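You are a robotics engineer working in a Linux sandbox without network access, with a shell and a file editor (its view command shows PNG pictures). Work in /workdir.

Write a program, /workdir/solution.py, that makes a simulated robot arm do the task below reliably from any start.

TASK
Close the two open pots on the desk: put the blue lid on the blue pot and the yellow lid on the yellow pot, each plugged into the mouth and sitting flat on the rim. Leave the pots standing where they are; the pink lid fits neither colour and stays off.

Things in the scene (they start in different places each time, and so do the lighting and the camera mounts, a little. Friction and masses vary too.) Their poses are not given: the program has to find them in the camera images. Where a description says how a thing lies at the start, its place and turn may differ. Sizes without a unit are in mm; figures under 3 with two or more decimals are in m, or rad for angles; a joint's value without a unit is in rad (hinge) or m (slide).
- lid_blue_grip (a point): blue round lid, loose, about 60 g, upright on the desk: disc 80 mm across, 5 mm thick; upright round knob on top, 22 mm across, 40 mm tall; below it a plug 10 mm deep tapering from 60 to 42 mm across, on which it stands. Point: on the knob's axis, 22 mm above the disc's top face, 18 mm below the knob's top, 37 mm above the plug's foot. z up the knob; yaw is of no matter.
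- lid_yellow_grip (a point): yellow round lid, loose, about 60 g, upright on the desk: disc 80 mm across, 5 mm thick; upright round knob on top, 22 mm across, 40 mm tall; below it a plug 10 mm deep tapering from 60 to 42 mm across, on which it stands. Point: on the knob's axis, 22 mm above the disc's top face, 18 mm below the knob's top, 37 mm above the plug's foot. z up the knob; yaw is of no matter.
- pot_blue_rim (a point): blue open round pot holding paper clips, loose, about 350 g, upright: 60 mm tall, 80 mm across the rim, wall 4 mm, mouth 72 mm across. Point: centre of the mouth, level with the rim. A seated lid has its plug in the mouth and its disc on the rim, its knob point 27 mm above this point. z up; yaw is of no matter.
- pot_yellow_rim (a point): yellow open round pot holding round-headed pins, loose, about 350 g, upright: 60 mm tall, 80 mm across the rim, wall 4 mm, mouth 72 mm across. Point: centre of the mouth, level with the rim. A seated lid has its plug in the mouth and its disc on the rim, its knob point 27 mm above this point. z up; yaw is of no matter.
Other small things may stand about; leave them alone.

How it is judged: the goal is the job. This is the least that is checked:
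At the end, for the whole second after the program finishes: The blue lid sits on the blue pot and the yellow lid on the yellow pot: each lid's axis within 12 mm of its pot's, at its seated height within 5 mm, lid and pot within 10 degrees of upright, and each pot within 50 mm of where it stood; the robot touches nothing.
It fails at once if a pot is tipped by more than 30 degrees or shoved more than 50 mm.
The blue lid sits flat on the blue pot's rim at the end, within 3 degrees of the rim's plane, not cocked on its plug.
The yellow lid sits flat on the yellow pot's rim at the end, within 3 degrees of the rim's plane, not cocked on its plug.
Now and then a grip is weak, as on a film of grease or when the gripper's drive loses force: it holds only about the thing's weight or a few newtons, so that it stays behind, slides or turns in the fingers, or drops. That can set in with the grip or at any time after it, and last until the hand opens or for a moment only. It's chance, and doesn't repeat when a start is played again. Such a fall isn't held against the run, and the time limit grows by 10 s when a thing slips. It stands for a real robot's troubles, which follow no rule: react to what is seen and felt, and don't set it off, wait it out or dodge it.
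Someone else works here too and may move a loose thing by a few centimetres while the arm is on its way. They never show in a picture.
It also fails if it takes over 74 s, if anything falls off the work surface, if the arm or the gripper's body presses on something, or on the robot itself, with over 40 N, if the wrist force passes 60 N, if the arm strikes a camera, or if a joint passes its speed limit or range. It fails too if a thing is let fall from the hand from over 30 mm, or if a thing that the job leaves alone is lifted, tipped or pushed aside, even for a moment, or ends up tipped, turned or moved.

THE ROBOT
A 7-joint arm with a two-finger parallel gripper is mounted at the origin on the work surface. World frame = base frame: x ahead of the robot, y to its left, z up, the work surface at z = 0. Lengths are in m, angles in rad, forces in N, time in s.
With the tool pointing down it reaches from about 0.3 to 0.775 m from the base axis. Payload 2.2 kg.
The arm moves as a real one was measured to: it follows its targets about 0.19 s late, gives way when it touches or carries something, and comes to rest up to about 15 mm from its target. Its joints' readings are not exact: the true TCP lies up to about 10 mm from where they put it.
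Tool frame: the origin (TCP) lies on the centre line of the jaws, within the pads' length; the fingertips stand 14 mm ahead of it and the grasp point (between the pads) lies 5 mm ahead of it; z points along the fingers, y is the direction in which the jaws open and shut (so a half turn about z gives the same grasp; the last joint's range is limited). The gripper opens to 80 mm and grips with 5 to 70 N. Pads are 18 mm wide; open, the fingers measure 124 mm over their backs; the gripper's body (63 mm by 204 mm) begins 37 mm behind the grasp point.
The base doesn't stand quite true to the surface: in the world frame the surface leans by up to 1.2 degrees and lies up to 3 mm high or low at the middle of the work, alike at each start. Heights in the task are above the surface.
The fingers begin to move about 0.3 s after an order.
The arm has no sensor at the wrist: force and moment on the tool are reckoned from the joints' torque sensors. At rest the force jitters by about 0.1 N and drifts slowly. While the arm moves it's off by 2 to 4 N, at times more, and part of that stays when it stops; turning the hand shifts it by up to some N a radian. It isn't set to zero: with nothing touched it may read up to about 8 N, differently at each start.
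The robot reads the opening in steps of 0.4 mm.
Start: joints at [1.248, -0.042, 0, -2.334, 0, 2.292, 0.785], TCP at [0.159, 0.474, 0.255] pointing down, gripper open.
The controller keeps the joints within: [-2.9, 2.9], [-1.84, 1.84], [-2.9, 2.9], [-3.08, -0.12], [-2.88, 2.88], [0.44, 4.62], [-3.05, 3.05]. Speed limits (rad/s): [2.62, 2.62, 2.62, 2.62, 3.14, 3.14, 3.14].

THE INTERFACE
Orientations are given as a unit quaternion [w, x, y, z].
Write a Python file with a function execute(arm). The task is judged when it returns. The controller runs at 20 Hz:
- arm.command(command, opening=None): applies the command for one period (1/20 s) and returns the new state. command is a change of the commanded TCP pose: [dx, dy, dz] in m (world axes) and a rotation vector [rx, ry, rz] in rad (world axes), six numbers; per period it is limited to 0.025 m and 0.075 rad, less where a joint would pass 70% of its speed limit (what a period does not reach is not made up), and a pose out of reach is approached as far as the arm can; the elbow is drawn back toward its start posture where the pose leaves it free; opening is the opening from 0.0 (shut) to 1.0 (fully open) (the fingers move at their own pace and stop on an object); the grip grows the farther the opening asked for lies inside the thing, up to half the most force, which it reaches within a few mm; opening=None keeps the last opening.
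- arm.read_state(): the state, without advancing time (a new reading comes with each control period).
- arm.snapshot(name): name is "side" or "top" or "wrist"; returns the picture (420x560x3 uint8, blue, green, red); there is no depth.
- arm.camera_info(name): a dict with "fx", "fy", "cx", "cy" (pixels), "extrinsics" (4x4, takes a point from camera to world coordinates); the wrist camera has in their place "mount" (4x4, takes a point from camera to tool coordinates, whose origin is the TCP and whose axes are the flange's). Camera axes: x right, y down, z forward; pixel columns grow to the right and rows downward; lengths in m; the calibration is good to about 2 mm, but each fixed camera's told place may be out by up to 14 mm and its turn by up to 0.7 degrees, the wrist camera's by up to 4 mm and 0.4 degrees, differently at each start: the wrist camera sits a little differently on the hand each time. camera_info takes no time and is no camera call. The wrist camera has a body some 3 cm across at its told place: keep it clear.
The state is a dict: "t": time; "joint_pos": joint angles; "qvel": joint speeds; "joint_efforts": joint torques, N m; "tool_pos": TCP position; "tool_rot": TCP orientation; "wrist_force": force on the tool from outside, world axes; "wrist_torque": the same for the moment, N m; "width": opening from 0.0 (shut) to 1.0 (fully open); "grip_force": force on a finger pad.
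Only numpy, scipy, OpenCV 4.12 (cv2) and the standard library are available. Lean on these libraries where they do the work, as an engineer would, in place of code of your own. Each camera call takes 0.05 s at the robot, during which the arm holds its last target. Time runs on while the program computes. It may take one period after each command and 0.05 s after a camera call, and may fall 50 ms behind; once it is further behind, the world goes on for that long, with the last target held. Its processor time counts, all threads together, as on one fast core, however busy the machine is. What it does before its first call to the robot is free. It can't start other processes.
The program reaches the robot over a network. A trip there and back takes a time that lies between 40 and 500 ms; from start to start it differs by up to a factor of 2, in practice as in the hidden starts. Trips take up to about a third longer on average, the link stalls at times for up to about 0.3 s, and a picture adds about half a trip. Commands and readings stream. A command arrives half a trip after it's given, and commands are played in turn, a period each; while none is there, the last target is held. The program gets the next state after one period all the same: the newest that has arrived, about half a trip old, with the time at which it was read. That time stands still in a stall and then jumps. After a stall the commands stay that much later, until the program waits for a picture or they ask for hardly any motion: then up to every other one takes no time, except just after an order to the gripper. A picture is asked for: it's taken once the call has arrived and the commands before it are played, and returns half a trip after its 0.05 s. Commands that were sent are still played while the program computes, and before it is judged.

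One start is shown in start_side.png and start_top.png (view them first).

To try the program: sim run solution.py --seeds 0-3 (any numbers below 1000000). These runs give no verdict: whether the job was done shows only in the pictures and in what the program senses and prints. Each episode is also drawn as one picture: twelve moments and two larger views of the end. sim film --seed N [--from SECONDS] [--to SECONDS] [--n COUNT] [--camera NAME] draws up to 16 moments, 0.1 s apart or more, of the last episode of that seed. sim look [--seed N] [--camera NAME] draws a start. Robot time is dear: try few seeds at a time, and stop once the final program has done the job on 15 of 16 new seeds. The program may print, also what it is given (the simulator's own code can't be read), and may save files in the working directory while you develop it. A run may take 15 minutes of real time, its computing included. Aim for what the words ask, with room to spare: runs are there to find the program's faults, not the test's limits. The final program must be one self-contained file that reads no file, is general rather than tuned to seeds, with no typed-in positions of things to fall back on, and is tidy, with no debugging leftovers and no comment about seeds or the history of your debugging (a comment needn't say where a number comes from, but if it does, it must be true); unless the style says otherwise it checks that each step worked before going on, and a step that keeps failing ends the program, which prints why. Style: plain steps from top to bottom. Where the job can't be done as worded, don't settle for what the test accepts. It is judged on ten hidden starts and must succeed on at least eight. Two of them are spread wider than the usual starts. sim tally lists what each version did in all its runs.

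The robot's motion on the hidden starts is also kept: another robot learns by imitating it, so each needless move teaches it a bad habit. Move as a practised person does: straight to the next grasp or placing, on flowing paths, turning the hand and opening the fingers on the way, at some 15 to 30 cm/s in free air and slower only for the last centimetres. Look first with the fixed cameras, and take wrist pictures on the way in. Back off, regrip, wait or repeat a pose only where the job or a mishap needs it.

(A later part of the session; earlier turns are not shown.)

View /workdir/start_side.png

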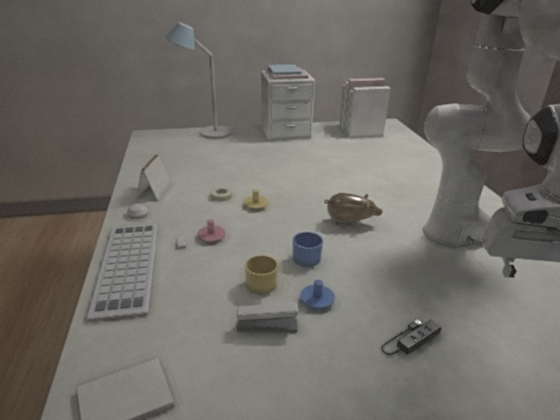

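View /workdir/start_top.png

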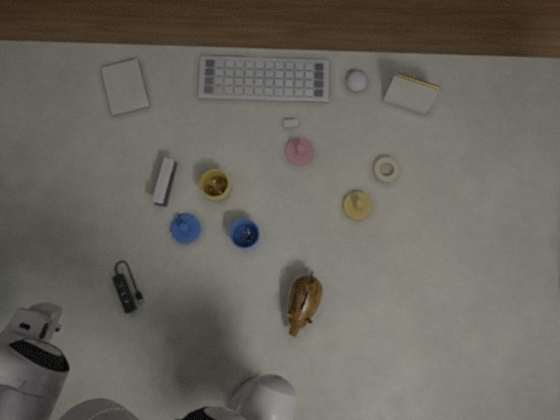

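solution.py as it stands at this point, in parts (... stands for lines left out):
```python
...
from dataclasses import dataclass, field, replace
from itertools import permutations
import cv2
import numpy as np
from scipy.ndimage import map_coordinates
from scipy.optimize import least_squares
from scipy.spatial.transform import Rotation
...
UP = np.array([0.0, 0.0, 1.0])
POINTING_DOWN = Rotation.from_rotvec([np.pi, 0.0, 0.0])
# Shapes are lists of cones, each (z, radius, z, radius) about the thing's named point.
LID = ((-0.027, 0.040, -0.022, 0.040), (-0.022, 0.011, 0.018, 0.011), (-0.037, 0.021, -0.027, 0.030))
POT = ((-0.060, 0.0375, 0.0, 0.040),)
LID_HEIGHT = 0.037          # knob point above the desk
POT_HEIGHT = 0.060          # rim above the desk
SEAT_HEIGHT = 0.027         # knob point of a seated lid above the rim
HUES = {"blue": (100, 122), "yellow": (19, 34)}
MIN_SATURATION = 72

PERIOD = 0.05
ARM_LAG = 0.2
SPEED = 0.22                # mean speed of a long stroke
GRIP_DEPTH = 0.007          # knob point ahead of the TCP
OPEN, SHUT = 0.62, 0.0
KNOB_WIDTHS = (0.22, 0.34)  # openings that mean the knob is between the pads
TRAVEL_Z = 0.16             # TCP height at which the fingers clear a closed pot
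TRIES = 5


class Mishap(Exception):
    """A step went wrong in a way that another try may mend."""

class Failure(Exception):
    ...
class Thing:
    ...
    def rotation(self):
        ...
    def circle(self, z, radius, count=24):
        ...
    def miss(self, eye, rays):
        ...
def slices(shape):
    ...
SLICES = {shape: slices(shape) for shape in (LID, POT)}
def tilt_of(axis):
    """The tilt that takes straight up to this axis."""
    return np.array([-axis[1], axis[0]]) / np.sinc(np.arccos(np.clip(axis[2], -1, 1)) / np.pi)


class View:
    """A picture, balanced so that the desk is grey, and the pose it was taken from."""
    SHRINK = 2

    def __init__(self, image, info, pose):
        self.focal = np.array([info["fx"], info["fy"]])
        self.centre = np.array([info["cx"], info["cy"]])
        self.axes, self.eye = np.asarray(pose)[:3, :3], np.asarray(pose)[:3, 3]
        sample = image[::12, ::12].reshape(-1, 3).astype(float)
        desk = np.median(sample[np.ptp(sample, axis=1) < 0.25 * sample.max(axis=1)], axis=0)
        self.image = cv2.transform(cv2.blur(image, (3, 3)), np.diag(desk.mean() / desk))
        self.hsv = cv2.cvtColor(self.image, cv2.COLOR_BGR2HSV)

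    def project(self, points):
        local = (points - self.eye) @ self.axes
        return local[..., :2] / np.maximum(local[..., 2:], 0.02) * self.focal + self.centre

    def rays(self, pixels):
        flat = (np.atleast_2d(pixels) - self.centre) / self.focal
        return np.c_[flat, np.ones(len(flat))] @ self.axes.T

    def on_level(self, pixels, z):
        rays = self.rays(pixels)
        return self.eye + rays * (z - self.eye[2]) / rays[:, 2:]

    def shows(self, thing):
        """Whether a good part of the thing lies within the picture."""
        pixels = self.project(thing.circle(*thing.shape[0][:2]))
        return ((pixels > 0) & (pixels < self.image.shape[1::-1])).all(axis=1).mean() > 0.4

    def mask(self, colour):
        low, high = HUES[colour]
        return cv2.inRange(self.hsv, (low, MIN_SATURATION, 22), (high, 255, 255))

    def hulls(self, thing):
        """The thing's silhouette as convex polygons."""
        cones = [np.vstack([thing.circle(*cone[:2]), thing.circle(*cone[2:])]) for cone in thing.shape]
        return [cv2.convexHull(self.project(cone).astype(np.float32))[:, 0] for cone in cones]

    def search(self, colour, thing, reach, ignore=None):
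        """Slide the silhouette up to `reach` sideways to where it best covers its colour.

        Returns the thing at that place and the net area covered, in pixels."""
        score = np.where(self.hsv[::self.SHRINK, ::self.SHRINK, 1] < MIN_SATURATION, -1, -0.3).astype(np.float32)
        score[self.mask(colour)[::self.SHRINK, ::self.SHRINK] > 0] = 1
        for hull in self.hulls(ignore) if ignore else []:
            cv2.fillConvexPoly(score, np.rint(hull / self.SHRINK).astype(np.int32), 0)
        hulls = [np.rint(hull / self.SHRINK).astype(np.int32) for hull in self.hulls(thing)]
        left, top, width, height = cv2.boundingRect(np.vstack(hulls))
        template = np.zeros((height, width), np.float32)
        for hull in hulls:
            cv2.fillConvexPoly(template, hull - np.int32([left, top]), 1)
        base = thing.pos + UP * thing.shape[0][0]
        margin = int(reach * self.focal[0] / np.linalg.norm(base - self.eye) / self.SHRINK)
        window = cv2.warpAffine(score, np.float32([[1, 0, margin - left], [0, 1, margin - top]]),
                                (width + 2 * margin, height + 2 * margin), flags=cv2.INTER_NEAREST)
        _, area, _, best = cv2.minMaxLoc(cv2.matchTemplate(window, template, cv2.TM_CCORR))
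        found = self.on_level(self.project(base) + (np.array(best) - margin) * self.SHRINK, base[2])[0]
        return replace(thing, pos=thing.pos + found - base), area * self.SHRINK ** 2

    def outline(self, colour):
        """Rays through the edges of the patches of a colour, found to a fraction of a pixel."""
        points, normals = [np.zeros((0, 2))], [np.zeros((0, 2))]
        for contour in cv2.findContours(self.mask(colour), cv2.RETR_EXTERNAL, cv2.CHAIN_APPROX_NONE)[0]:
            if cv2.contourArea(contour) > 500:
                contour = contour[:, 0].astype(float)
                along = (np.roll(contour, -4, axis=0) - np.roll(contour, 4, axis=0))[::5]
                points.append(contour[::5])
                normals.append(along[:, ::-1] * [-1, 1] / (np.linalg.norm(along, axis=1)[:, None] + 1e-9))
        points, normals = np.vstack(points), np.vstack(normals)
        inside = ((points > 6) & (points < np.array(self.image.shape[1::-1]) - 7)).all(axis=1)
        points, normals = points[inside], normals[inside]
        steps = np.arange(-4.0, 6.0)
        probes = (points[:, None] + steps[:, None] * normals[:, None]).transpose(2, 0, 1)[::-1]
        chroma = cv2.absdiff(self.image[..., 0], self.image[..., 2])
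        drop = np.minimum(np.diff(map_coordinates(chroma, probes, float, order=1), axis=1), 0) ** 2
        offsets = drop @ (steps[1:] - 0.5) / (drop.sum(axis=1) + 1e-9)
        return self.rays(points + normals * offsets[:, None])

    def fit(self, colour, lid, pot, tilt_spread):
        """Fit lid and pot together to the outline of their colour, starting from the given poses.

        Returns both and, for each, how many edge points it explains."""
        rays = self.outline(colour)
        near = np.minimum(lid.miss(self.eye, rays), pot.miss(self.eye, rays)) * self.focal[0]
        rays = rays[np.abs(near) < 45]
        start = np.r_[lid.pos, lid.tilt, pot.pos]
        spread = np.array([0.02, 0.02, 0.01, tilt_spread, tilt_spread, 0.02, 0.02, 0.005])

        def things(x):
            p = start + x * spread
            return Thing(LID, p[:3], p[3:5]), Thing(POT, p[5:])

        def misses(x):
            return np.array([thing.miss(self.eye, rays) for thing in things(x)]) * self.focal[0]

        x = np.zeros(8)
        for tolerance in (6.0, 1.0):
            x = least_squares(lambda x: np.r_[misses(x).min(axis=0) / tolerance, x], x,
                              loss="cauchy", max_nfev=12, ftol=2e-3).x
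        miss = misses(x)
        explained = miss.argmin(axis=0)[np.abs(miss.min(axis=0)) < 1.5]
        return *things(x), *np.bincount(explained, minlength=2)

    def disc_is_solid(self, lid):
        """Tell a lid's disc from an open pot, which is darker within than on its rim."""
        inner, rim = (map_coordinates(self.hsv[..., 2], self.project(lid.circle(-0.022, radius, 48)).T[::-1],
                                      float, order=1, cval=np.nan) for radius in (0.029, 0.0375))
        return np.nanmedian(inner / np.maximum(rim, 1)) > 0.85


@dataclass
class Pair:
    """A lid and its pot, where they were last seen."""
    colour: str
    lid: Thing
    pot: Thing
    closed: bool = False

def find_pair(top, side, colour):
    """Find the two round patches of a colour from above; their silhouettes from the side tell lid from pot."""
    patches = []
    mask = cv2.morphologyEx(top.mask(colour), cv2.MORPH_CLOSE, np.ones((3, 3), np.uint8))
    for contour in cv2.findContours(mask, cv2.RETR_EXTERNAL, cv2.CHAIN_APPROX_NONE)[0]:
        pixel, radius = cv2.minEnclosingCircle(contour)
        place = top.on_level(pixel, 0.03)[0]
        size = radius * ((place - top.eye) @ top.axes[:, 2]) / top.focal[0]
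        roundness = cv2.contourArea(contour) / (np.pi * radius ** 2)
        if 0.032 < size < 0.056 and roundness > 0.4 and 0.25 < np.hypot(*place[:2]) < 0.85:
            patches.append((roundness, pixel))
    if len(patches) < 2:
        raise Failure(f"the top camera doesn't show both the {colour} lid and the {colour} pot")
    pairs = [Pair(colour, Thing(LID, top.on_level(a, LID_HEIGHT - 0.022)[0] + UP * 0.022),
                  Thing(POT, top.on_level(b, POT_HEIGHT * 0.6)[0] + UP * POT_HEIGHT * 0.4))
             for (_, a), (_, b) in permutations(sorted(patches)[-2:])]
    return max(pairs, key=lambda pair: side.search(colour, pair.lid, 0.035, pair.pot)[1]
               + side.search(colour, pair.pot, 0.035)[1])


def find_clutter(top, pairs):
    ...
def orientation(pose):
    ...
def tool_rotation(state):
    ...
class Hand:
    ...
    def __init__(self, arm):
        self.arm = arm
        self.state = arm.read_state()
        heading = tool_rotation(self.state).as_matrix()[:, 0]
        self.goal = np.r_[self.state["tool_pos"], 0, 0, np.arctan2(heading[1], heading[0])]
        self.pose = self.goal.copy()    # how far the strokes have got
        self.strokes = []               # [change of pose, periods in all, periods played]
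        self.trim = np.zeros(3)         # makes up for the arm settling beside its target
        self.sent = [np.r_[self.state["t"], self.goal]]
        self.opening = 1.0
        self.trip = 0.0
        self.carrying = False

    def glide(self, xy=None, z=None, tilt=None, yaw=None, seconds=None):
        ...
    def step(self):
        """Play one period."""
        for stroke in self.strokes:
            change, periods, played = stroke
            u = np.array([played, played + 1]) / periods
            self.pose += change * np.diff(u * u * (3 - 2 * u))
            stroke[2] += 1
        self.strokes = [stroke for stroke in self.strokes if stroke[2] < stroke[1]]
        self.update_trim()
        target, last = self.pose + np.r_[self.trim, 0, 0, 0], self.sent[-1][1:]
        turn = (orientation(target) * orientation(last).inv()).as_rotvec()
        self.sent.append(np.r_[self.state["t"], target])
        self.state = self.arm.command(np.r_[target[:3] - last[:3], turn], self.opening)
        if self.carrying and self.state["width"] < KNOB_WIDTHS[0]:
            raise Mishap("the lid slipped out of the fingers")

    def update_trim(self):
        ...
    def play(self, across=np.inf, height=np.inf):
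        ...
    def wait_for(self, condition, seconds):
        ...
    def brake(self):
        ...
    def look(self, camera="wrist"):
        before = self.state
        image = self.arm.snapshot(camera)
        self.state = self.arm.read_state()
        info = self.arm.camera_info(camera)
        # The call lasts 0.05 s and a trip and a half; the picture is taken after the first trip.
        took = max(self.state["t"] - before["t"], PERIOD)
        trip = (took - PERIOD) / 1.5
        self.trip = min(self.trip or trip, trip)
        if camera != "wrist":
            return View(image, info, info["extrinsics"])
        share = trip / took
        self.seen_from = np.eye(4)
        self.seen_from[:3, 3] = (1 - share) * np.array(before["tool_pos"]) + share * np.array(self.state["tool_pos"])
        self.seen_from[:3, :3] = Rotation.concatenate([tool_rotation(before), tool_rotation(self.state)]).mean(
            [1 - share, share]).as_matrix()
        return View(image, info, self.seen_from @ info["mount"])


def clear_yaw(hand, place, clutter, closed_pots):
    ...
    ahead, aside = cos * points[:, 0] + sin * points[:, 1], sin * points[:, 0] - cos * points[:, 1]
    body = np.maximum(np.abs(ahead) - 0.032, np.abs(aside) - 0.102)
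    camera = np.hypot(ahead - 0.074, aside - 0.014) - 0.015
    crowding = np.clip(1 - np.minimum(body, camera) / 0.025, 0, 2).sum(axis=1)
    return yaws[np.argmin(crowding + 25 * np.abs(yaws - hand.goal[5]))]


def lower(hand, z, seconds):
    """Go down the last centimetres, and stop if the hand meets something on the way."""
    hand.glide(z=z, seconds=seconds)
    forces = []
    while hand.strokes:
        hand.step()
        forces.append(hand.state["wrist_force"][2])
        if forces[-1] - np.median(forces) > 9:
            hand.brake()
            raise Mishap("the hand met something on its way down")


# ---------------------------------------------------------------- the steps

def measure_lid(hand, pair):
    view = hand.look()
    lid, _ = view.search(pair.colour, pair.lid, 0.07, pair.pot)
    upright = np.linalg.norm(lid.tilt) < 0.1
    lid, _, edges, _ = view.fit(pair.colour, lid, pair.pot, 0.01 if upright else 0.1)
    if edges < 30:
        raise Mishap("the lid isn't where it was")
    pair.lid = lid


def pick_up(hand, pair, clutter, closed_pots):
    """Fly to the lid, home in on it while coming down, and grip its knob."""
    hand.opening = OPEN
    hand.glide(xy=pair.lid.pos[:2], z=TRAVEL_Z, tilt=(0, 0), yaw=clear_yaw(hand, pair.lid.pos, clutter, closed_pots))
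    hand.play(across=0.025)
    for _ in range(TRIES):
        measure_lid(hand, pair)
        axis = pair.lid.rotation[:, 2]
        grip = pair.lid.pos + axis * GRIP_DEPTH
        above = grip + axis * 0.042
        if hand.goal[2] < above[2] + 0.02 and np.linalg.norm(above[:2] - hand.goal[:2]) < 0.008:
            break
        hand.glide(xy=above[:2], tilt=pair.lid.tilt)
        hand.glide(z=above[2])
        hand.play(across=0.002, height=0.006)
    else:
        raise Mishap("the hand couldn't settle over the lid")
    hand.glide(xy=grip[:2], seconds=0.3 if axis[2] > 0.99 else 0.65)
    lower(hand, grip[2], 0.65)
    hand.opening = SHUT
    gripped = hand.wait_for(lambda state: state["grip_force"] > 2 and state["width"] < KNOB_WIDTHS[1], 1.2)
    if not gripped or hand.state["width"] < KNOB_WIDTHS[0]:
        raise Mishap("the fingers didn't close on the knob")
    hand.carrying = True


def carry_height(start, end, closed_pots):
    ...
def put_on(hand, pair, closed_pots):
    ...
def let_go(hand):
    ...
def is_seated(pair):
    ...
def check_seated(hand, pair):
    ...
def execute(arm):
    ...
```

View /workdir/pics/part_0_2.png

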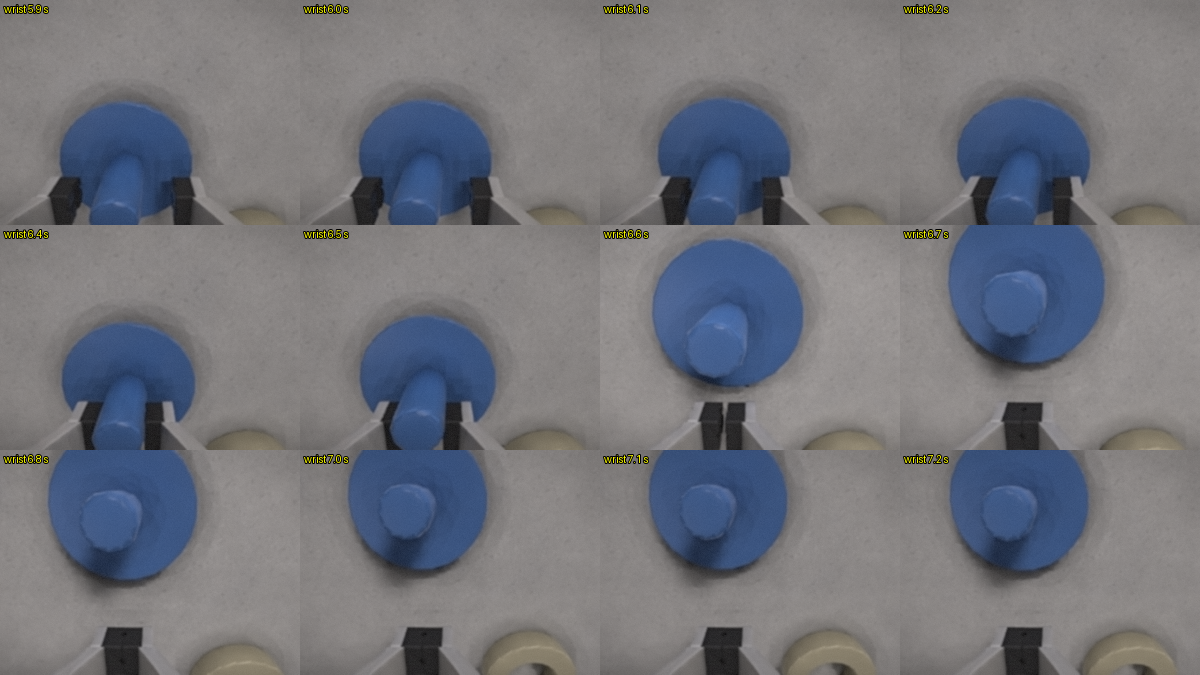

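```bash
cd /workdir; for s in 0 1 2 3 4 5 6 7 8 9; do f=$(sim look --seed $s --camera wrist | awk '{print $2}'); cp $f d/wr_$s.png;  done; python3 -c "
import cv2,numpy as np,pickle
L=pickle.load(open('d/q.pk','rb'));I=L['info']['wrist'];M=np.linalg.inv(I['mount'])
im=cv2.resize(cv2.convertScaleAbs(L['pics'][0][1],alpha=2.2)[280:],None,fx=3,fy=3,interpolation=cv2.INTER_CUBIC)
for y in (-.04,.04):
  P=np.array([[.009,y,.014,1],[-.009,y,.014,1],[-.009,y,-.004,1],[.009,y,-.004,1]])@M.T; p=P[:,:2]/P[:,2:3]*I['fx']+[I['cx'],I['cy']-280]
  cv2.polylines(im,[(p*3).astype('i4')],True,(0,0,255))
o=[im]
for k in (9,):o.append(cv2.resize(cv2.convertScaleAbs(L['pics'][k][1],alpha=2.2)[280:],None,fx=3,fy=3,interpolation=cv2.INTER_CUBIC))
W=[cv2.convertScaleAbs(cv2.imread(f'd/wr_{s}.png'),alpha=1.6)[290:] for s in range(9)]
for w in W: w[45,::4]=(0,0,255); w[::4,88]=(0,0,255); w[::4,372]=(0,0,255)
o.append(np.vstack([np.hstack(W[i:i+3]) for i in (0,3,6)]))
cv2.imwrite('m.png',np.vstack(o))
"
```

View /workdir/m.png

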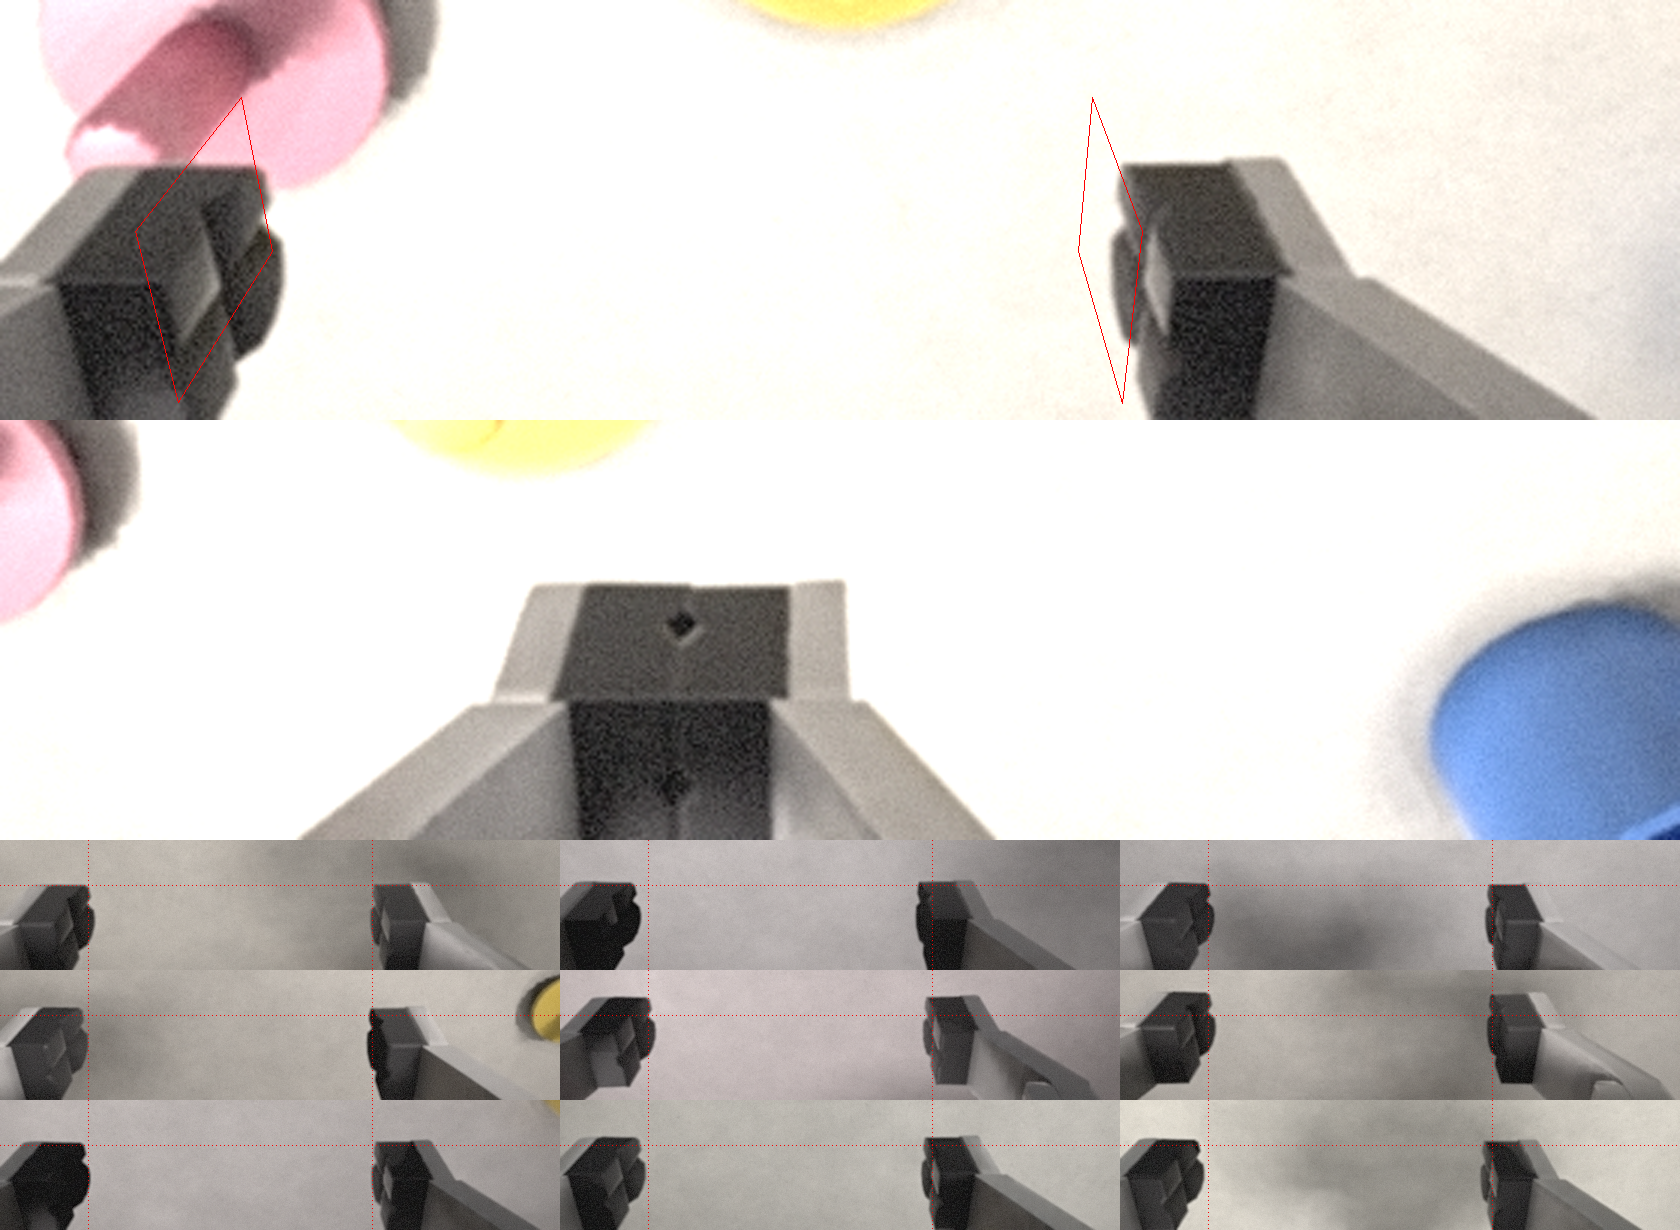

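```bash
cd /workdir; for s in $(seq 10 29); do f=$(sim look --seed $s --camera wrist | awk '{print $2}'); cp $f d/wr_$s.png;  done; cat > t1.py <<'E'
import cv2,numpy as np,pickle
np.set_printoptions(precision=1,suppress=True)
L=pickle.load(open('d/q.pk','rb'));I=L['info']['wrist'];M=I['mount']
o=[];A=[]
for s in range(30):
    im=cv2.imread(f'd/wr_{s}.png'); g=cv2.blur(im.max(2),(3,3)).astype('f4')
    # corner template: dark below & outward
    k=np.zeros((25,41),'f4'); lg=np.log(g+10)
    ker=np.zeros((24,32),'f4'); ker[12:,:20]=-1/240; ker[4:12,:20]=1/320; ker[12:,20:26]=1/144
    cs=[]
    for side,x0 in ((0,88),(1,372)):
        kk=ker if side==0 else ker[:,::-1].copy()
        r=cv2.filter2D(lg,-1,kk,anchor=(20 if side==0 else 12,12))[295:350,x0-30:x0+30]
        _,v,_,p=cv2.minMaxLoc(r); cs.append((p[0]+x0-30-.5,p[1]+295-.5))
    cs=np.array(cs); d=I['fx']*.08/(cs[1,0]-cs[0,0]); m=cs.mean(0)
    P=M@np.r_[(m-[I['cx'],I['cy']])/I['fx']*d,d,1]; print(s,cs.ravel(),P[:3]*1e3,round(v,2)); A.append(P[:3]*1e3)
    w=cv2.convertScaleAbs(im,alpha=1.6)
    for c in cs: cv2.circle(w,(int(c[0]),int(c[1])),2,(0,0,255),-1)
    o.append(w[290:400,20:440])
print(np.mean(A,0),np.std(A,0))
cv2.imwrite('m.png',np.vstack([np.hstack(o[i:i+3]) for i in range(0,30,3)]))
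E
python3 t1.py
```

View /workdir/m.png

```text
0 [ 89.5 336.5 373.5 334.5] [ 2.9  2.6 11.7] 0.51
1 [ 75.5 333.5 357.5 332.5] [ 3.1 -1.7 12.6] 0.87
2 [ 89.5 333.5 367.5 334.5] [ 1.8  1.5 13.8] 0.91
3 [ 81.5 327.5 368.5 329.5] [ 5.5  0.9 11.5] 0.98
4 [ 89.5 317.5 366.5 316.5] [ 6.2  1.3 15.9] 0.89
5 [ 90.5 313.5 368.5 315.5] [ 7.1  1.8 15.8] 0.46
6 [ 84.5 333.5 374.5 332.5] [ 5.1  2.3 10.1] 0.86
7 [ 78.5 327.5 364.5 327.5] [ 5.5 -0.1 11.9] 1.05
8 [ 78.5 329.5 363.5 331.5] [ 4.5 -0.3 11.9] 0.92
9 [ 88.5 329.5 374.5 328.5] [ 5.1  2.7 11.7] 0.31
10 [ 80.5 330.5 355.5 329.5] [ 2.1 -1.7 15.2] 0.82
11 [ 91.5 331.5 371.5 333.5] [ 2.7  2.4 13.3] 1.02
12 [ 76.5 326.5 369.5 326.5] [7.4 0.6 9.8] 1.16
13 [ 89.5 330.5 374.5 330.5] [ 4.5  2.8 11.9] 0.81
14 [ 87.5 333.5 370.5 333.5] [ 3.2  1.8 12.2] 0.66
15 [ 66.5 328.5 356.5 328.5] [ 6.2 -2.7 10.5] 0.85
16 [ 79.5 336.5 365.5 337.5] [ 3.   0.2 11. ] 0.69
17 [ 76.5 323.5 364.5 348.5] [ 3.8 -0.3 10.4] 0.47
18 [ 83.5 339.5 372.5 339.5] [3.1 1.8 9.8] 1.15
19 [ 76.5 327.5 359.5 331.5] [ 4.3 -1.3 12.6] 1.1
20 [ 82.5 328.5 368.5 328.5] [ 5.3  1.  11.8] 0.79
21 [ 82.5 323.5 368.5 324.5] [ 6.5  1.  12.2] 1.07
22 [ 87.5 328.5 367.5 328.5] [ 3.8  1.3 13.7] 0.97
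23 [ 81.5 335.5 370.5 335.5] [ 4.2  1.3 10.2] 1.07
24 [ 75.5 314.5 356.5 313.5] [ 7.9 -1.9 14.8] 0.91
25 [ 75.5 333.5 358.5 333.5] [ 3.2 -1.5 12.2] 1.1
26 [ 80.5 337.5 366.5 337.5] [ 2.9  0.4 10.9] 1.18
27 [ 94.5 321.5 372.5 324.5] [ 4.8  2.9 14.9] 1.08
28 [ 78.5 317.5 359.5 319.5] [ 6.7 -1.1 14.4] 1.32
29 [ 84.5 337.5 368.5 337.5] [ 2.4  1.2 11.5] 0.87
[ 4.5  0.6 12.3] [1.6 1.6 1.7]
```

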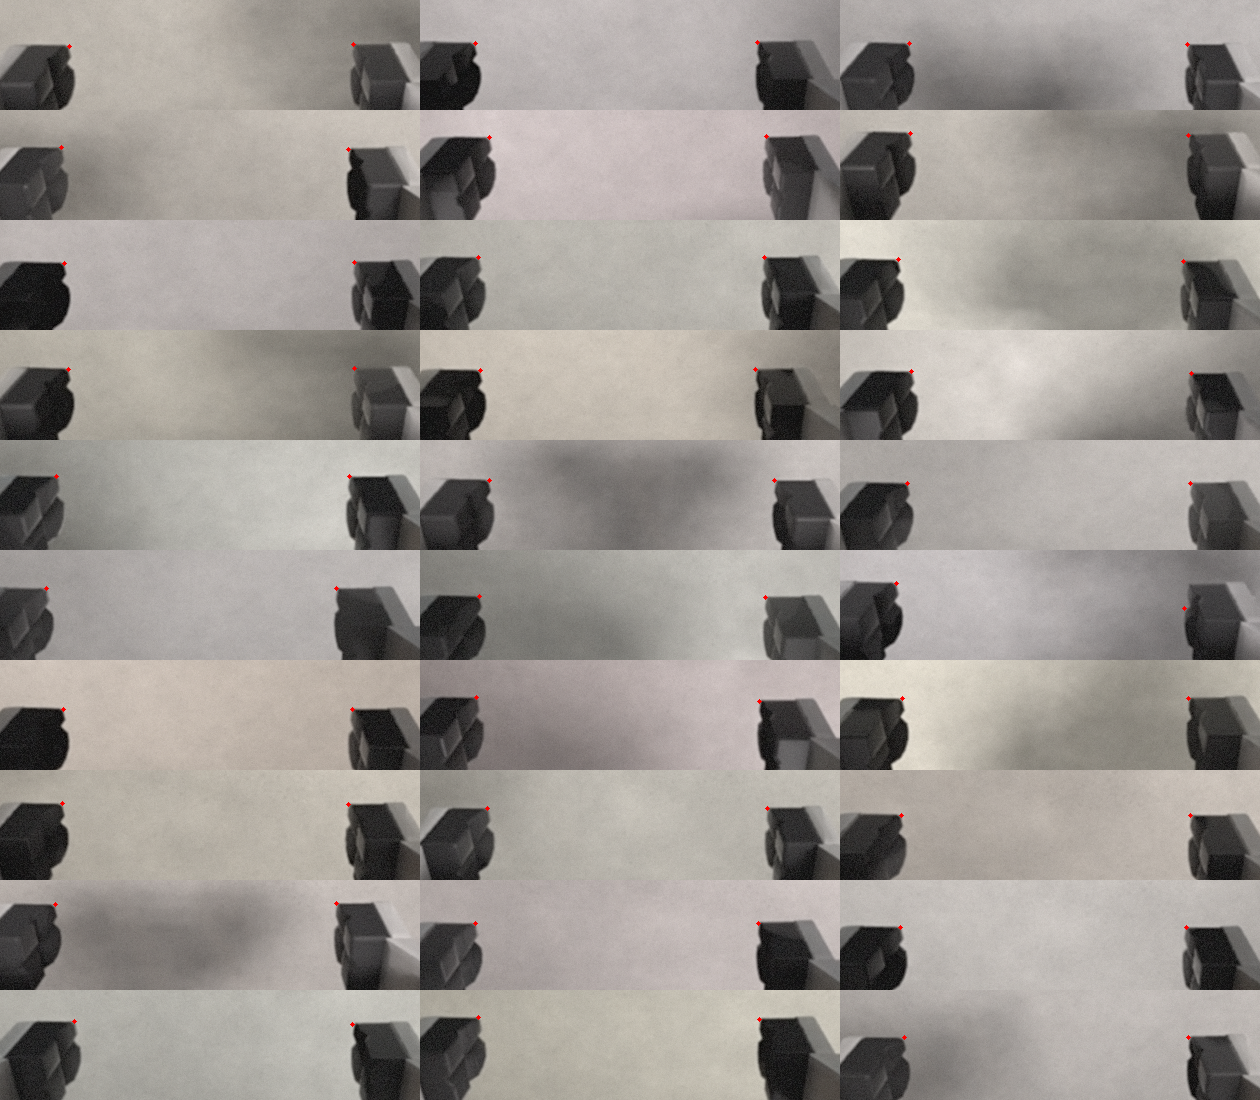

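```bash
cd /workdir; python3 -c "
import pickle
from solution import *
o=[]
for tag,ks in (('43623',(3,5,6)),('32886',(5,7,9,11,12,13))):
  L=pickle.load(open(f'd/r{tag}.pk','rb'))
  for k in ks:
    v=View(L['pics'][k][1],L['info']['wrist'],np.eye(4)); S=v.hsv[...,1]
    im=np.zeros_like(v.image)
    for t,c in ((12,(90,0,0)),(20,(255,0,0)),(30,(255,255,0)),(40,(0,200,0)),(50,(0,255,255)),(60,(0,128,255)),(72,(0,0,255))): im[S>=t]=c
    im[S>90]=v.image[S>90]; o.append(im)
cv2.imwrite('m.png',np.vstack([np.hstack(o[i:i+3]) for i in range(0,len(o),3)]))"
```

View /workdir/m.png

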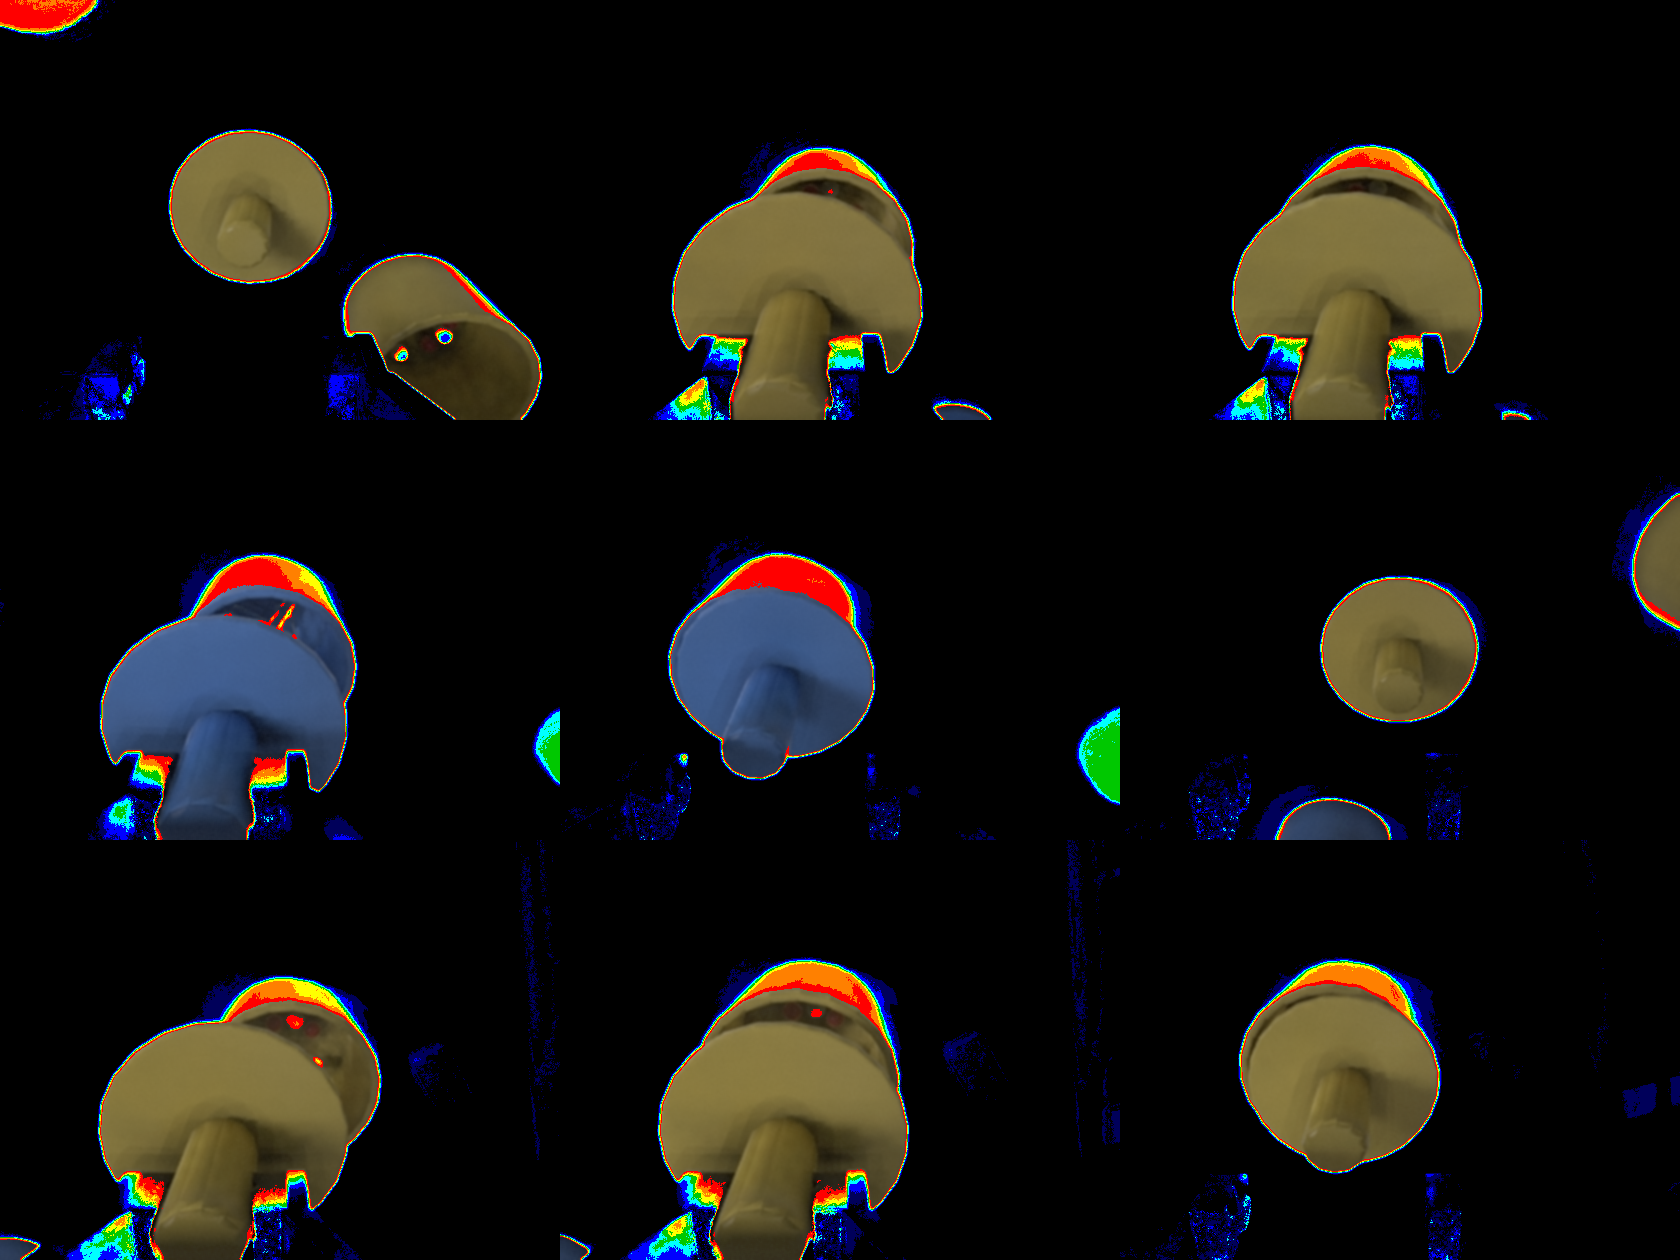

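```bash
cd /workdir; python3 - <<'E'
s=open('solution.py').read()
def rep(a,b):
    global s
    assert s.count(a)==1,a
    s=s.replace(a,b)
def between(a,b,new):
    global s
    i=s.index(a); j=s.index(b,i) if b else len(s); s=s[:i]+new+s[j:]
rep('''MIN_SATURATION = 72
''','''VIVID, PALE = 72, 30        # least saturation of a thing, and of a pot's wall seen at a grazing angle

# How far a lid may be from where it is expected: ahead, aside, up, and tilt about ahead and aside.
STANDING = (0.02, 0.02, 0.008, 0.012, 0.012)
HELD = (0.003, 0.001, 0.004, 0.012, 0.05)
LOOSE = (0.02, 0.02, 0.02, 0.1, 0.1)
''')
rep('''OPEN, SHUT = 0.62, 0.0
KNOB_WIDTHS = (0.22, 0.34)  # openings that mean the knob is between the pads
''','''PAD_CORNERS = np.array([[0.0045, -0.04, 0.0123], [0.0045, 0.04, 0.0123]])   # in the tool's frame, fully open
OPEN, SHUT = 0.6, 0.2
KNOB_WIDTHS = (0.23, 0.31)  # openings that mean the knob is between the pads
''')
rep('''    def __init__(self, image, info, pose):
''','''    def __init__(self, image, info, pose, pad_corners=None):
''')
rep('''        self.hsv = cv2.cvtColor(self.image, cv2.COLOR_BGR2HSV)
''','''        self.hsv = cv2.cvtColor(self.image, cv2.COLOR_BGR2HSV)
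        self.hidden = np.zeros(image.shape[:2], bool)   # where the fingers are in the way
        if pad_corners is not None:
            (left, row), (right, _) = self.project(pad_corners).astype(int)
            self.hidden[row - 7:, :left + 14] = self.hidden[row - 7:, right - 14:] = True
            self.hidden[row - 7:] |= right - left < 110
''')
between('    def shows(self','    def hulls','''    def mask(self, colour, saturation):
        low, high = HUES[colour]
        return cv2.inRange(self.hsv, (low, saturation, 22), (high, 255, 255))

''')
between('        score = np.where(','        for hull in self.hulls(ignore)','''        small = np.s_[::self.SHRINK, ::self.SHRINK]
        score = np.clip((self.hsv[small][..., 1].astype(np.float32) - 45) / 30, -1, 1)
        score[(self.mask(colour, PALE)[small] == 0) & (score > -0.3)] = -0.3
        score[self.hidden[small]] = 0
''')
rep("cv2.findContours(self.mask(colour), cv2.RETR_EXTERNAL, cv2.CHAIN_APPROX_NONE)[0]:\n            if","cv2.findContours(self.mask(colour, PALE), cv2.RETR_EXTERNAL, cv2.CHAIN_APPROX_NONE)[0]:\n            if")
rep("top.mask(colour)","top.mask(colour, VIVID)")
rep('''        points, normals = points[inside], normals[inside]
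''','''        inside &= ~self.hidden[tuple(points.T[::-1].astype(int))]
        points, normals = points[inside], normals[inside]
''')
between('    def fit(self','    def disc_is','''    def fit(self, colour, lid, pot, lid_spread):
        """Fit lid and pot together to the outline of their colour, starting from the given poses.

        Returns both and, for each, how many edge points it explains."""
        rays = self.outline(colour)
        near = np.minimum(lid.miss(self.eye, rays), pot.miss(self.eye, rays)) * self.focal[0]
        rays = rays[np.abs(near) < 45]
        aside = self.axes[:2, 0] / np.linalg.norm(self.axes[:2, 0])
        frame = np.array([[-aside[1], aside[0]], aside])
        spread = np.r_[lid_spread, 0.02, 0.02, 0.002]

        def things(x):
            change = x * spread
            return (Thing(LID, lid.pos + np.append(change[:2] @ frame, change[2]), lid.tilt + change[3:5] @ frame),
                    Thing(POT, pot.pos + change[5:]))

        def misses(x):
            return np.array([thing.miss(self.eye, rays) for thing in things(x)]) * self.focal[0]

        def residuals(x, tolerance):
            miss = misses(x).min(axis=0) / tolerance
            return np.r_[np.sign(miss) * np.sqrt(2 * np.log1p(miss ** 2)), x]     # stray edges count for little

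        x = np.zeros(8)
        for tolerance in (5.0, 1.2):
            x = least_squares(residuals, x, args=(tolerance,), max_nfev=10, ftol=3e-3).x
        miss = misses(x)
        explained = miss.argmin(axis=0)[np.abs(miss.min(axis=0)) < 1.8]
        return *things(x), *np.bincount(explained, minlength=2)

''')
rep('''        self.carrying = False

    def glide''','''        self.held = None                # knob point and axis of a gripped lid, in the tool's frame
        self.mount = np.array(arm.camera_info("wrist")["mount"])
        self.seen_from = np.eye(4)      # the tool's pose at the last wrist picture

    def glide''')
rep('''        if self.carrying and self.state["width"] < KNOB_WIDTHS[0]:
''','''        if self.held and self.state["width"] < KNOB_WIDTHS[0]:
            self.held = None
''')
rep('''        self.seen_from = np.eye(4)
        self.seen_from[:3, 3]''','''        self.seen_from[:3, 3]''')
rep('''        return View(image, info, self.seen_from @ info["mount"])
''','''        pads = PAD_CORNERS * [1, self.state["width"], 1] @ self.seen_from[:3, :3].T + self.seen_from[:3, 3]
        return View(image, info, self.seen_from @ self.mount, pads)


def calibrate_wrist_camera(hand):
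    """Correct the camera's told place on the hand by where it sees the corners of the open pads."""
    view = hand.look()
    expected = PAD_CORNERS @ hand.seen_from[:3, :3].T + hand.seen_from[:3, 3]
    shade = cv2.blur(np.log(view.hsv[..., 2].astype(np.float32) + 10), (5, 5))
    corners = []
    for (column, row), inward in zip(view.project(expected).astype(int), (1, -1)):
        rows, columns = np.mgrid[row - 25:row + 25, column - 22:column + 22]
        top_edge = sum(shade[rows - 3, columns - inward * k] - shade[rows + 2, columns - inward * k]
                       for k in (3, 8, 13)) / 3
        side_edge = shade[rows + 3, columns + inward * 3] - shade[rows + 3, columns - inward * 2]
        best = np.argmax(np.maximum(top_edge, 0) * np.maximum(side_edge, 0))
        corners.append([columns.flat[best] + 0.5 * inward, rows.flat[best] - 0.5])
    left, right = view.rays(corners)
    seen = view.eye + (left + right) / 2 * 0.08 / np.linalg.norm(right - left)
    shift = (expected.mean(axis=0) - seen) @ hand.seen_from[:3, :3]
    if np.linalg.norm(shift) < 0.0065 and abs(corners[0][1] - corners[1][1]) < 6:
        hand.mount[:3, 3] += shift
    else:
        print("The pads don't show clearly; keeping the wrist camera's told place.")
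''')
between('def lower(',None,'''def lower(hand, z, seconds, opening_at_end=None):
    """Go down the last centimetres, and stop if the hand meets something on the way."""
    hand.glide(z=z, seconds=seconds)
    forces = []
    while hand.strokes:
        if opening_at_end is not None and hand.pose[2] - z < 0.006:
            hand.opening = opening_at_end       # the fingers start later than the arm arrives
        hand.step()
        forces.append(hand.state["wrist_force"][2])
        if forces[-1] - np.median(forces) > 10:
            raise Mishap("the hand met something on its way down")


# ---------------------------------------------------------------- the steps

def measure_lid(hand, pair):
    view = hand.look()
    lid, _ = view.search(pair.colour, pair.lid, 0.075, pair.pot)
    lid, pot, lid_edges, pot_edges = view.fit(pair.colour, lid, pair.pot, STANDING)
    if lid_edges < 25:
        raise Mishap("the lid isn't where it was")
    if not pair.measured:
        # The top camera's error is much the same for the pot as for the lid.
        pair.pot.pos[2] += lid.pos[2] - pair.lid.pos[2]
    if pot_edges > 45:
        pair.pot = pot
    pair.lid, pair.measured = lid, True


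def pick_up(hand, pair, clutter, closed_pots):
    """Fly to the lid, home in on it while coming down, and grip its knob."""
    hand.opening = OPEN
    hand.glide(xy=pair.lid.pos[:2], z=max(TRAVEL_Z, pair.lid.pos[2] + 0.1), tilt=(0, 0),
               yaw=clear_yaw(hand, pair.lid.pos, clutter, closed_pots))
    hand.play(across=0.02)
    for _ in range(TRIES):
        measure_lid(hand, pair)
        tilt = pair.lid.tilt * (np.linalg.norm(pair.lid.tilt) > 0.08)
        axis = replace(pair.lid, tilt=tilt).rotation[:, 2]
        grip = pair.lid.pos + axis * GRIP_DEPTH
        above = grip + axis * 0.042
        if hand.goal[2] < above[2] + 0.02 and np.linalg.norm(above[:2] - hand.goal[:2]) < 0.008:
            break
        hand.glide(xy=above[:2], tilt=tilt)
        hand.glide(z=above[2])
        hand.play(across=0.002, height=0.006)
    else:
        raise Mishap("the hand couldn't settle over the lid")
    hand.glide(xy=grip[:2], seconds=0.65 if tilt.any() else 0.3)
    lower(hand, grip[2], 0.65, opening_at_end=SHUT)
    hand.wait_for(lambda state: state["width"] < KNOB_WIDTHS[1] and state["grip_force"] > 2, 1.0)
    if not KNOB_WIDTHS[0] < hand.state["width"] < KNOB_WIDTHS[1]:
        raise Mishap("the fingers didn't close on the knob")
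    # Closing centres the knob between the pads.
    hand.held = tool_rotation(hand.state).inv().apply(pair.lid.pos - hand.state["tool_pos"]) * [1, 0, 1], -UP


def carry_height(start, end, closed_pots):
    """Carry low, but pass over the knob of a closed pot that is near the way."""
    way = np.linspace(start[:2], end[:2], 20)
    near = any(np.linalg.norm(way - pot.pos[:2], axis=1).min() < 0.10 for pot in closed_pots)
    return end[2] + (0.115 if near else 0.085)


def measure_held_lid_and_pot(hand, pair):
    """Returns whether the pot shows from under the lid."""
    view = hand.look()
    tool, tcp = hand.seen_from[:3, :3], hand.seen_from[:3, 3]
    lid = Thing(LID, tcp + tool @ hand.held[0], tilt_of(tool @ hand.held[1]))
    pot, area = view.search(pair.colour, pair.pot, 0.075, lid)
    lid, pot, lid_edges, pot_edges = view.fit(pair.colour, lid, pot, HELD)
    if lid_edges >= 15:
        hand.held = (lid.pos - tcp) @ tool, lid.rotation[:, 2] @ tool
    if area < 800 or pot_edges < 18:
        return False
    pair.pot = pot
    return True


def put_on(hand, pair, closed_pots):
    """Carry the lid to its pot, line the two up in the wrist camera, set the lid down and let go."""
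    # The camera sees only what lies ahead of the lid, so the hand arrives a little short of the pot.
    ahead = np.array([np.cos(hand.goal[5]), np.sin(hand.goal[5])])
    way = pair.pot.pos[:2] - hand.goal[:2]
    backward = way @ ahead < -0.3 * np.linalg.norm(way)
    height = carry_height(hand.goal, pair.pot.pos, closed_pots)
    hand.glide(z=height, tilt=(0, 0))
    hand.play(height=0.045)
    hand.glide(xy=pair.pot.pos[:2] - ahead * 0.008)
    hand.play(across=0.001 if backward else 0.012)
    for _ in range(TRIES + 2):
        if not measure_held_lid_and_pot(hand, pair):
            hand.glide(xy=hand.goal[:2] - ahead * 0.025, z=height)
            hand.play(0, 0)
            continue
        # A lid that has turned in the fingers is set level by tilting the hand.
        point, axis = hand.held
        lean = tilt_of(orientation(hand.goal).apply(axis))
        tilt = hand.goal[3:5] - lean * (np.linalg.norm(lean) > 0.14)
        seat = pair.pot.pos - orientation(np.r_[0, 0, 0, tilt, hand.goal[5]]).apply(point - axis * SEAT_HEIGHT)
        above = seat + UP * 0.028
        lined_up = np.linalg.norm(above[:2] - hand.goal[:2]) < 0.006 and np.allclose(tilt, hand.goal[3:5])
        if hand.goal[2] < above[2] + 0.01 and lined_up:
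            break
        hand.glide(xy=above[:2], tilt=tilt)
        hand.glide(z=above[2])
        hand.play(across=0.001, height=0.002)
    else:
        raise Mishap("the hand couldn't line the lid up with the pot")
    hand.glide(xy=seat[:2], seconds=0.3)
    lower(hand, seat[2] - 0.004, 0.8)       # the arm gives way, and presses the lid home lightly
    pair.lid = Thing(LID, pair.pot.pos + UP * SEAT_HEIGHT)
    hand.held, hand.opening = None, OPEN
    if not hand.wait_for(lambda state: state["width"] > KNOB_WIDTHS[1], 1.5):
        raise Failure("the fingers don't open")


def is_seated(pair):
    offset = pair.lid.pos - pair.pot.pos - UP * SEAT_HEIGHT
    return np.hypot(*offset[:2]) < 0.008 and abs(offset[2]) < 0.006 and np.linalg.norm(pair.lid.tilt) < 0.08


def check_seated(hand, pair):
    """Look at the lid while the hand rises from it."""
    hand.glide(z=pair.pot.pos[2] + 0.11, tilt=(0, 0))
    hand.play(height=0.004)
    view = hand.look()
    pair.lid, pair.pot, edges, _ = view.fit(pair.colour, pair.lid, pair.pot, LOOSE)
    if edges < 20 or not view.disc_is_solid(pair.lid) or not is_seated(pair):
        raise Mishap("the lid doesn't sit flat on the rim")


def find_lid_again(hand, pair):
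    """Rise and look for a lid that may be on the desk or on a pot, and may lean."""
    hand.opening = OPEN
    for height in (0.19, 0.30, 0.40):
        hand.glide(z=height, tilt=(0, 0))
        hand.play(0, 0)
        view = hand.look()
        pot = view.search(pair.colour, pair.pot, 0.03)[0]
        seated = pot.pos + UP * SEAT_HEIGHT
        places = [seated] + [view.search(pair.colour, Thing(LID, np.append(hand.goal[:2], z)), height, pot)[0].pos
                             for z in (seated[2] - POT_HEIGHT + 0.01, seated[2])]
        fits = [view.fit(pair.colour, Thing(LID, place), pot, LOOSE) for place in places]
        fits = [fit for fit in fits if fit[2] * height > 5 and view.disc_is_solid(fit[0])]
        if fits:
            pair.lid, pot, _, pot_edges = max(fits, key=lambda fit: fit[2] + fit[3])
            pair.pot = pot if pot_edges > 18 else pair.pot
            return
    raise Failure(f"the {pair.colour} lid can't be found standing anywhere near")


def close_pot(hand, pair, clutter, closed_pots):
    for _ in range(TRIES):
        try:
            if not hand.held:
                pick_up(hand, pair, clutter, closed_pots)
            put_on(hand, pair, closed_pots)
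            check_seated(hand, pair)
            return
        except Mishap as mishap:
            print(f"{pair.colour}: {mishap}")
            hand.brake()
        if not hand.held:
            find_lid_again(hand, pair)
            if is_seated(pair):
                return
    raise Failure(f"the {pair.colour} lid isn't on its pot after {TRIES} tries")


def execute(arm):
    hand = Hand(arm)
    try:
        top, side = hand.look("top"), hand.look("side")
        calibrate_wrist_camera(hand)
        pairs = [find_pair(top, side, colour) for colour in HUES]
        clutter = find_clutter(top, pairs)
        first, second = min(permutations(pairs), key=lambda order: np.linalg.norm(order[0].lid.pos - hand.goal[:3])
                            + np.linalg.norm(order[1].lid.pos - order[0].pot.pos))
        close_pot(hand, first, clutter, [])
        close_pot(hand, second, clutter, [first.pot])
        hand.play(0, 0)
        print("Both pots are closed.")
    except Failure as failure:
        print(f"Stopped: {failure}.")
''')
rep("    closed: bool = False\n","    measured: bool = False      # whether the wrist camera has seen the lid yet\n")
rep("# The top camera's error is much the same for the pot as for the lid.","# The desk is about as high under the pot as under the lid.")
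open('solution.py','w').write(s)
E
cat > t2.py <<'E'
import pickle
from solution import *
np.set_printoptions(precision=1,suppress=True)
L=pickle.load(open('d/q.pk','rb'))
class A:
    def read_state(s): return L['pics'][0][2]
    def camera_info(s,n): return L['info'][n]
    def snapshot(s,n): return im
S=[]
for i in range(30):
    im=cv2.imread(f'd/wr_{i}.png'); h=Hand(A()); calibrate_wrist_camera(h); S.append((h.mount-L['info']['wrist']['mount'])[:3,3]*1e3); print(i,S[-1],end=';')
print(np.mean(S,0),np.std(S,0))
for tag in ('43623','32886'):
  L=pickle.load(open(f'd/r{tag}.pk','rb')); im=cv2.imread(f'd/wr_{int(tag=="32886")}.png'); h=Hand(A()); calibrate_wrist_camera(h); m=h.mount; h.held=None
  for f in L['fits']:
    k=f[0]; n,im,a,b,_=L['pics'][k]; h.state=a; h.arm.read_state=lambda:b
    if f[1]=='measure_lid':
        p=Pair(f[2],Thing(LID,f[6][0][0].copy()),Thing(POT,f[6][1][0].copy())); measure_lid(h,p); h.held=(np.array([0,0,.007]),-UP); print(k,p.lid.pos*1e3,p.pot.pos*1e3)
    elif f[1]=='put_on':
        r=measure_held_lid_and_pot(h,p); print(k,r,h.held[0]*1e3,h.held[1]*57,p.pot.pos*1e3)
    else:
        v=h.look(); l,po,e,e2=v.fit(f[2],Thing(LID,p.pot.pos+UP*.027),p.pot,LOOSE); print(k,'chk',(l.pos-po.pos)*1e3,l.tilt*57,po.pos*1e3,e,e2,v.disc_is_solid(l))
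E
python3 t2.py
```

```text
0 [ 0.7 -2.6  1.5];1 [1.1 1.8 0. ];2 [ 1.7 -1.7 -0.2];3 [-1.3 -1.1  1.2];4 [-2.2 -1.4 -2.9];5 [-3.6 -1.8 -2.6];6 [-1.4 -2.5  3.1];7 [-1.7 -0.2  1.4];8 [-0.6  0.   1.4];9 [-1.1 -2.8  1.2];10 [ 1.6  1.7 -1.9];11 [ 1.3 -2.5 -0.4];12 [-3.4 -1.   3.1];13 [-1.1 -2.9  1.6];14 [ 0.4 -2.1  1. ];15 [-2.2  2.6  2.4];16 [ 0.8 -0.3  1.9];17 [-3.6 -0.4  2.3];18 [ 0.6 -2.1  3.4];19 [-0.3  1.2  0.3];20 [-1.3 -1.1  1.2];21 [-2.5 -1.3  1.1];22 [ 0.1 -1.7 -0.8];23 [-0.7 -1.5  3.3];24 [-4.1  1.9 -1.5];25 [0.9 1.6 0.3];26 [ 1.  -0.7  2.4];27 [-0.8 -3.  -1.9];28 [-2.6  0.9 -1.8];29 [ 1.2 -1.2  1.7];[-0.8 -0.8  0.7] [1.7 1.6 1.8]
2 [540.4  98.3  43. ] [610.7  10.   66. ]
3 [539.   99.5  41.7] [610.7  10.   58.5]
4 True [-1.9 -0.8  9.4] [ -1.4  -0.1 -57. ] [605.8   3.5  62.8]
5 True [-1.2 -0.2  7.8] [ -1.6  -0.5 -57. ] [604.4   5.2  63.8]
6 True [-0.8 -0.5  7.8] [ -0.7  -0.8 -57. ] [604.7   5.2  64.9]
2 [416.7 339.2  46.7] [ 450.8 -150.8   69.7]
3 [415.4 340.1  46.7] [ 450.8 -150.8   60.9]
4 True [-2.7 -0.8  8.3] [ -2.1  -0.3 -57. ] [ 466.2 -180.4   61. ]
5 True [-2.5 -0.2  7.6] [ -3.1  -0.4 -56.9] [ 466.  -175.1   66.6]
6 True [-1.6 -0.3  7.8] [ -1.2  -0.4 -57. ] [ 466.4 -174.6   67.3]
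7 chk [ 4.4 -1.1 24.2] [-1.4 -0.2] [ 465.7 -175.9   68.3] 50 68 True
8 [551.9 -51.6  43.5] [695.7 -28.3  66.5]
9 [550.2 -51.2  42.5] [695.7 -28.3  60.5]
10 True [ 1.6 -0.5  7.2] [ -3.1  -0.9 -56.9] [715.3 -53.4  65. ]
11 True [ 2.  -0.6  7.3] [ -2.2  -1.  -56.9] [714.7 -52.4  63.1]
12 True [ 3.5 -0.4  7.3] [  0.5  -0.7 -57. ] [714.7 -51.2  65.9]
13 chk [ 2.2 -4.3 25. ] [-1.2  0.1] [715.5 -51.3  66.6] 55 59 True
```

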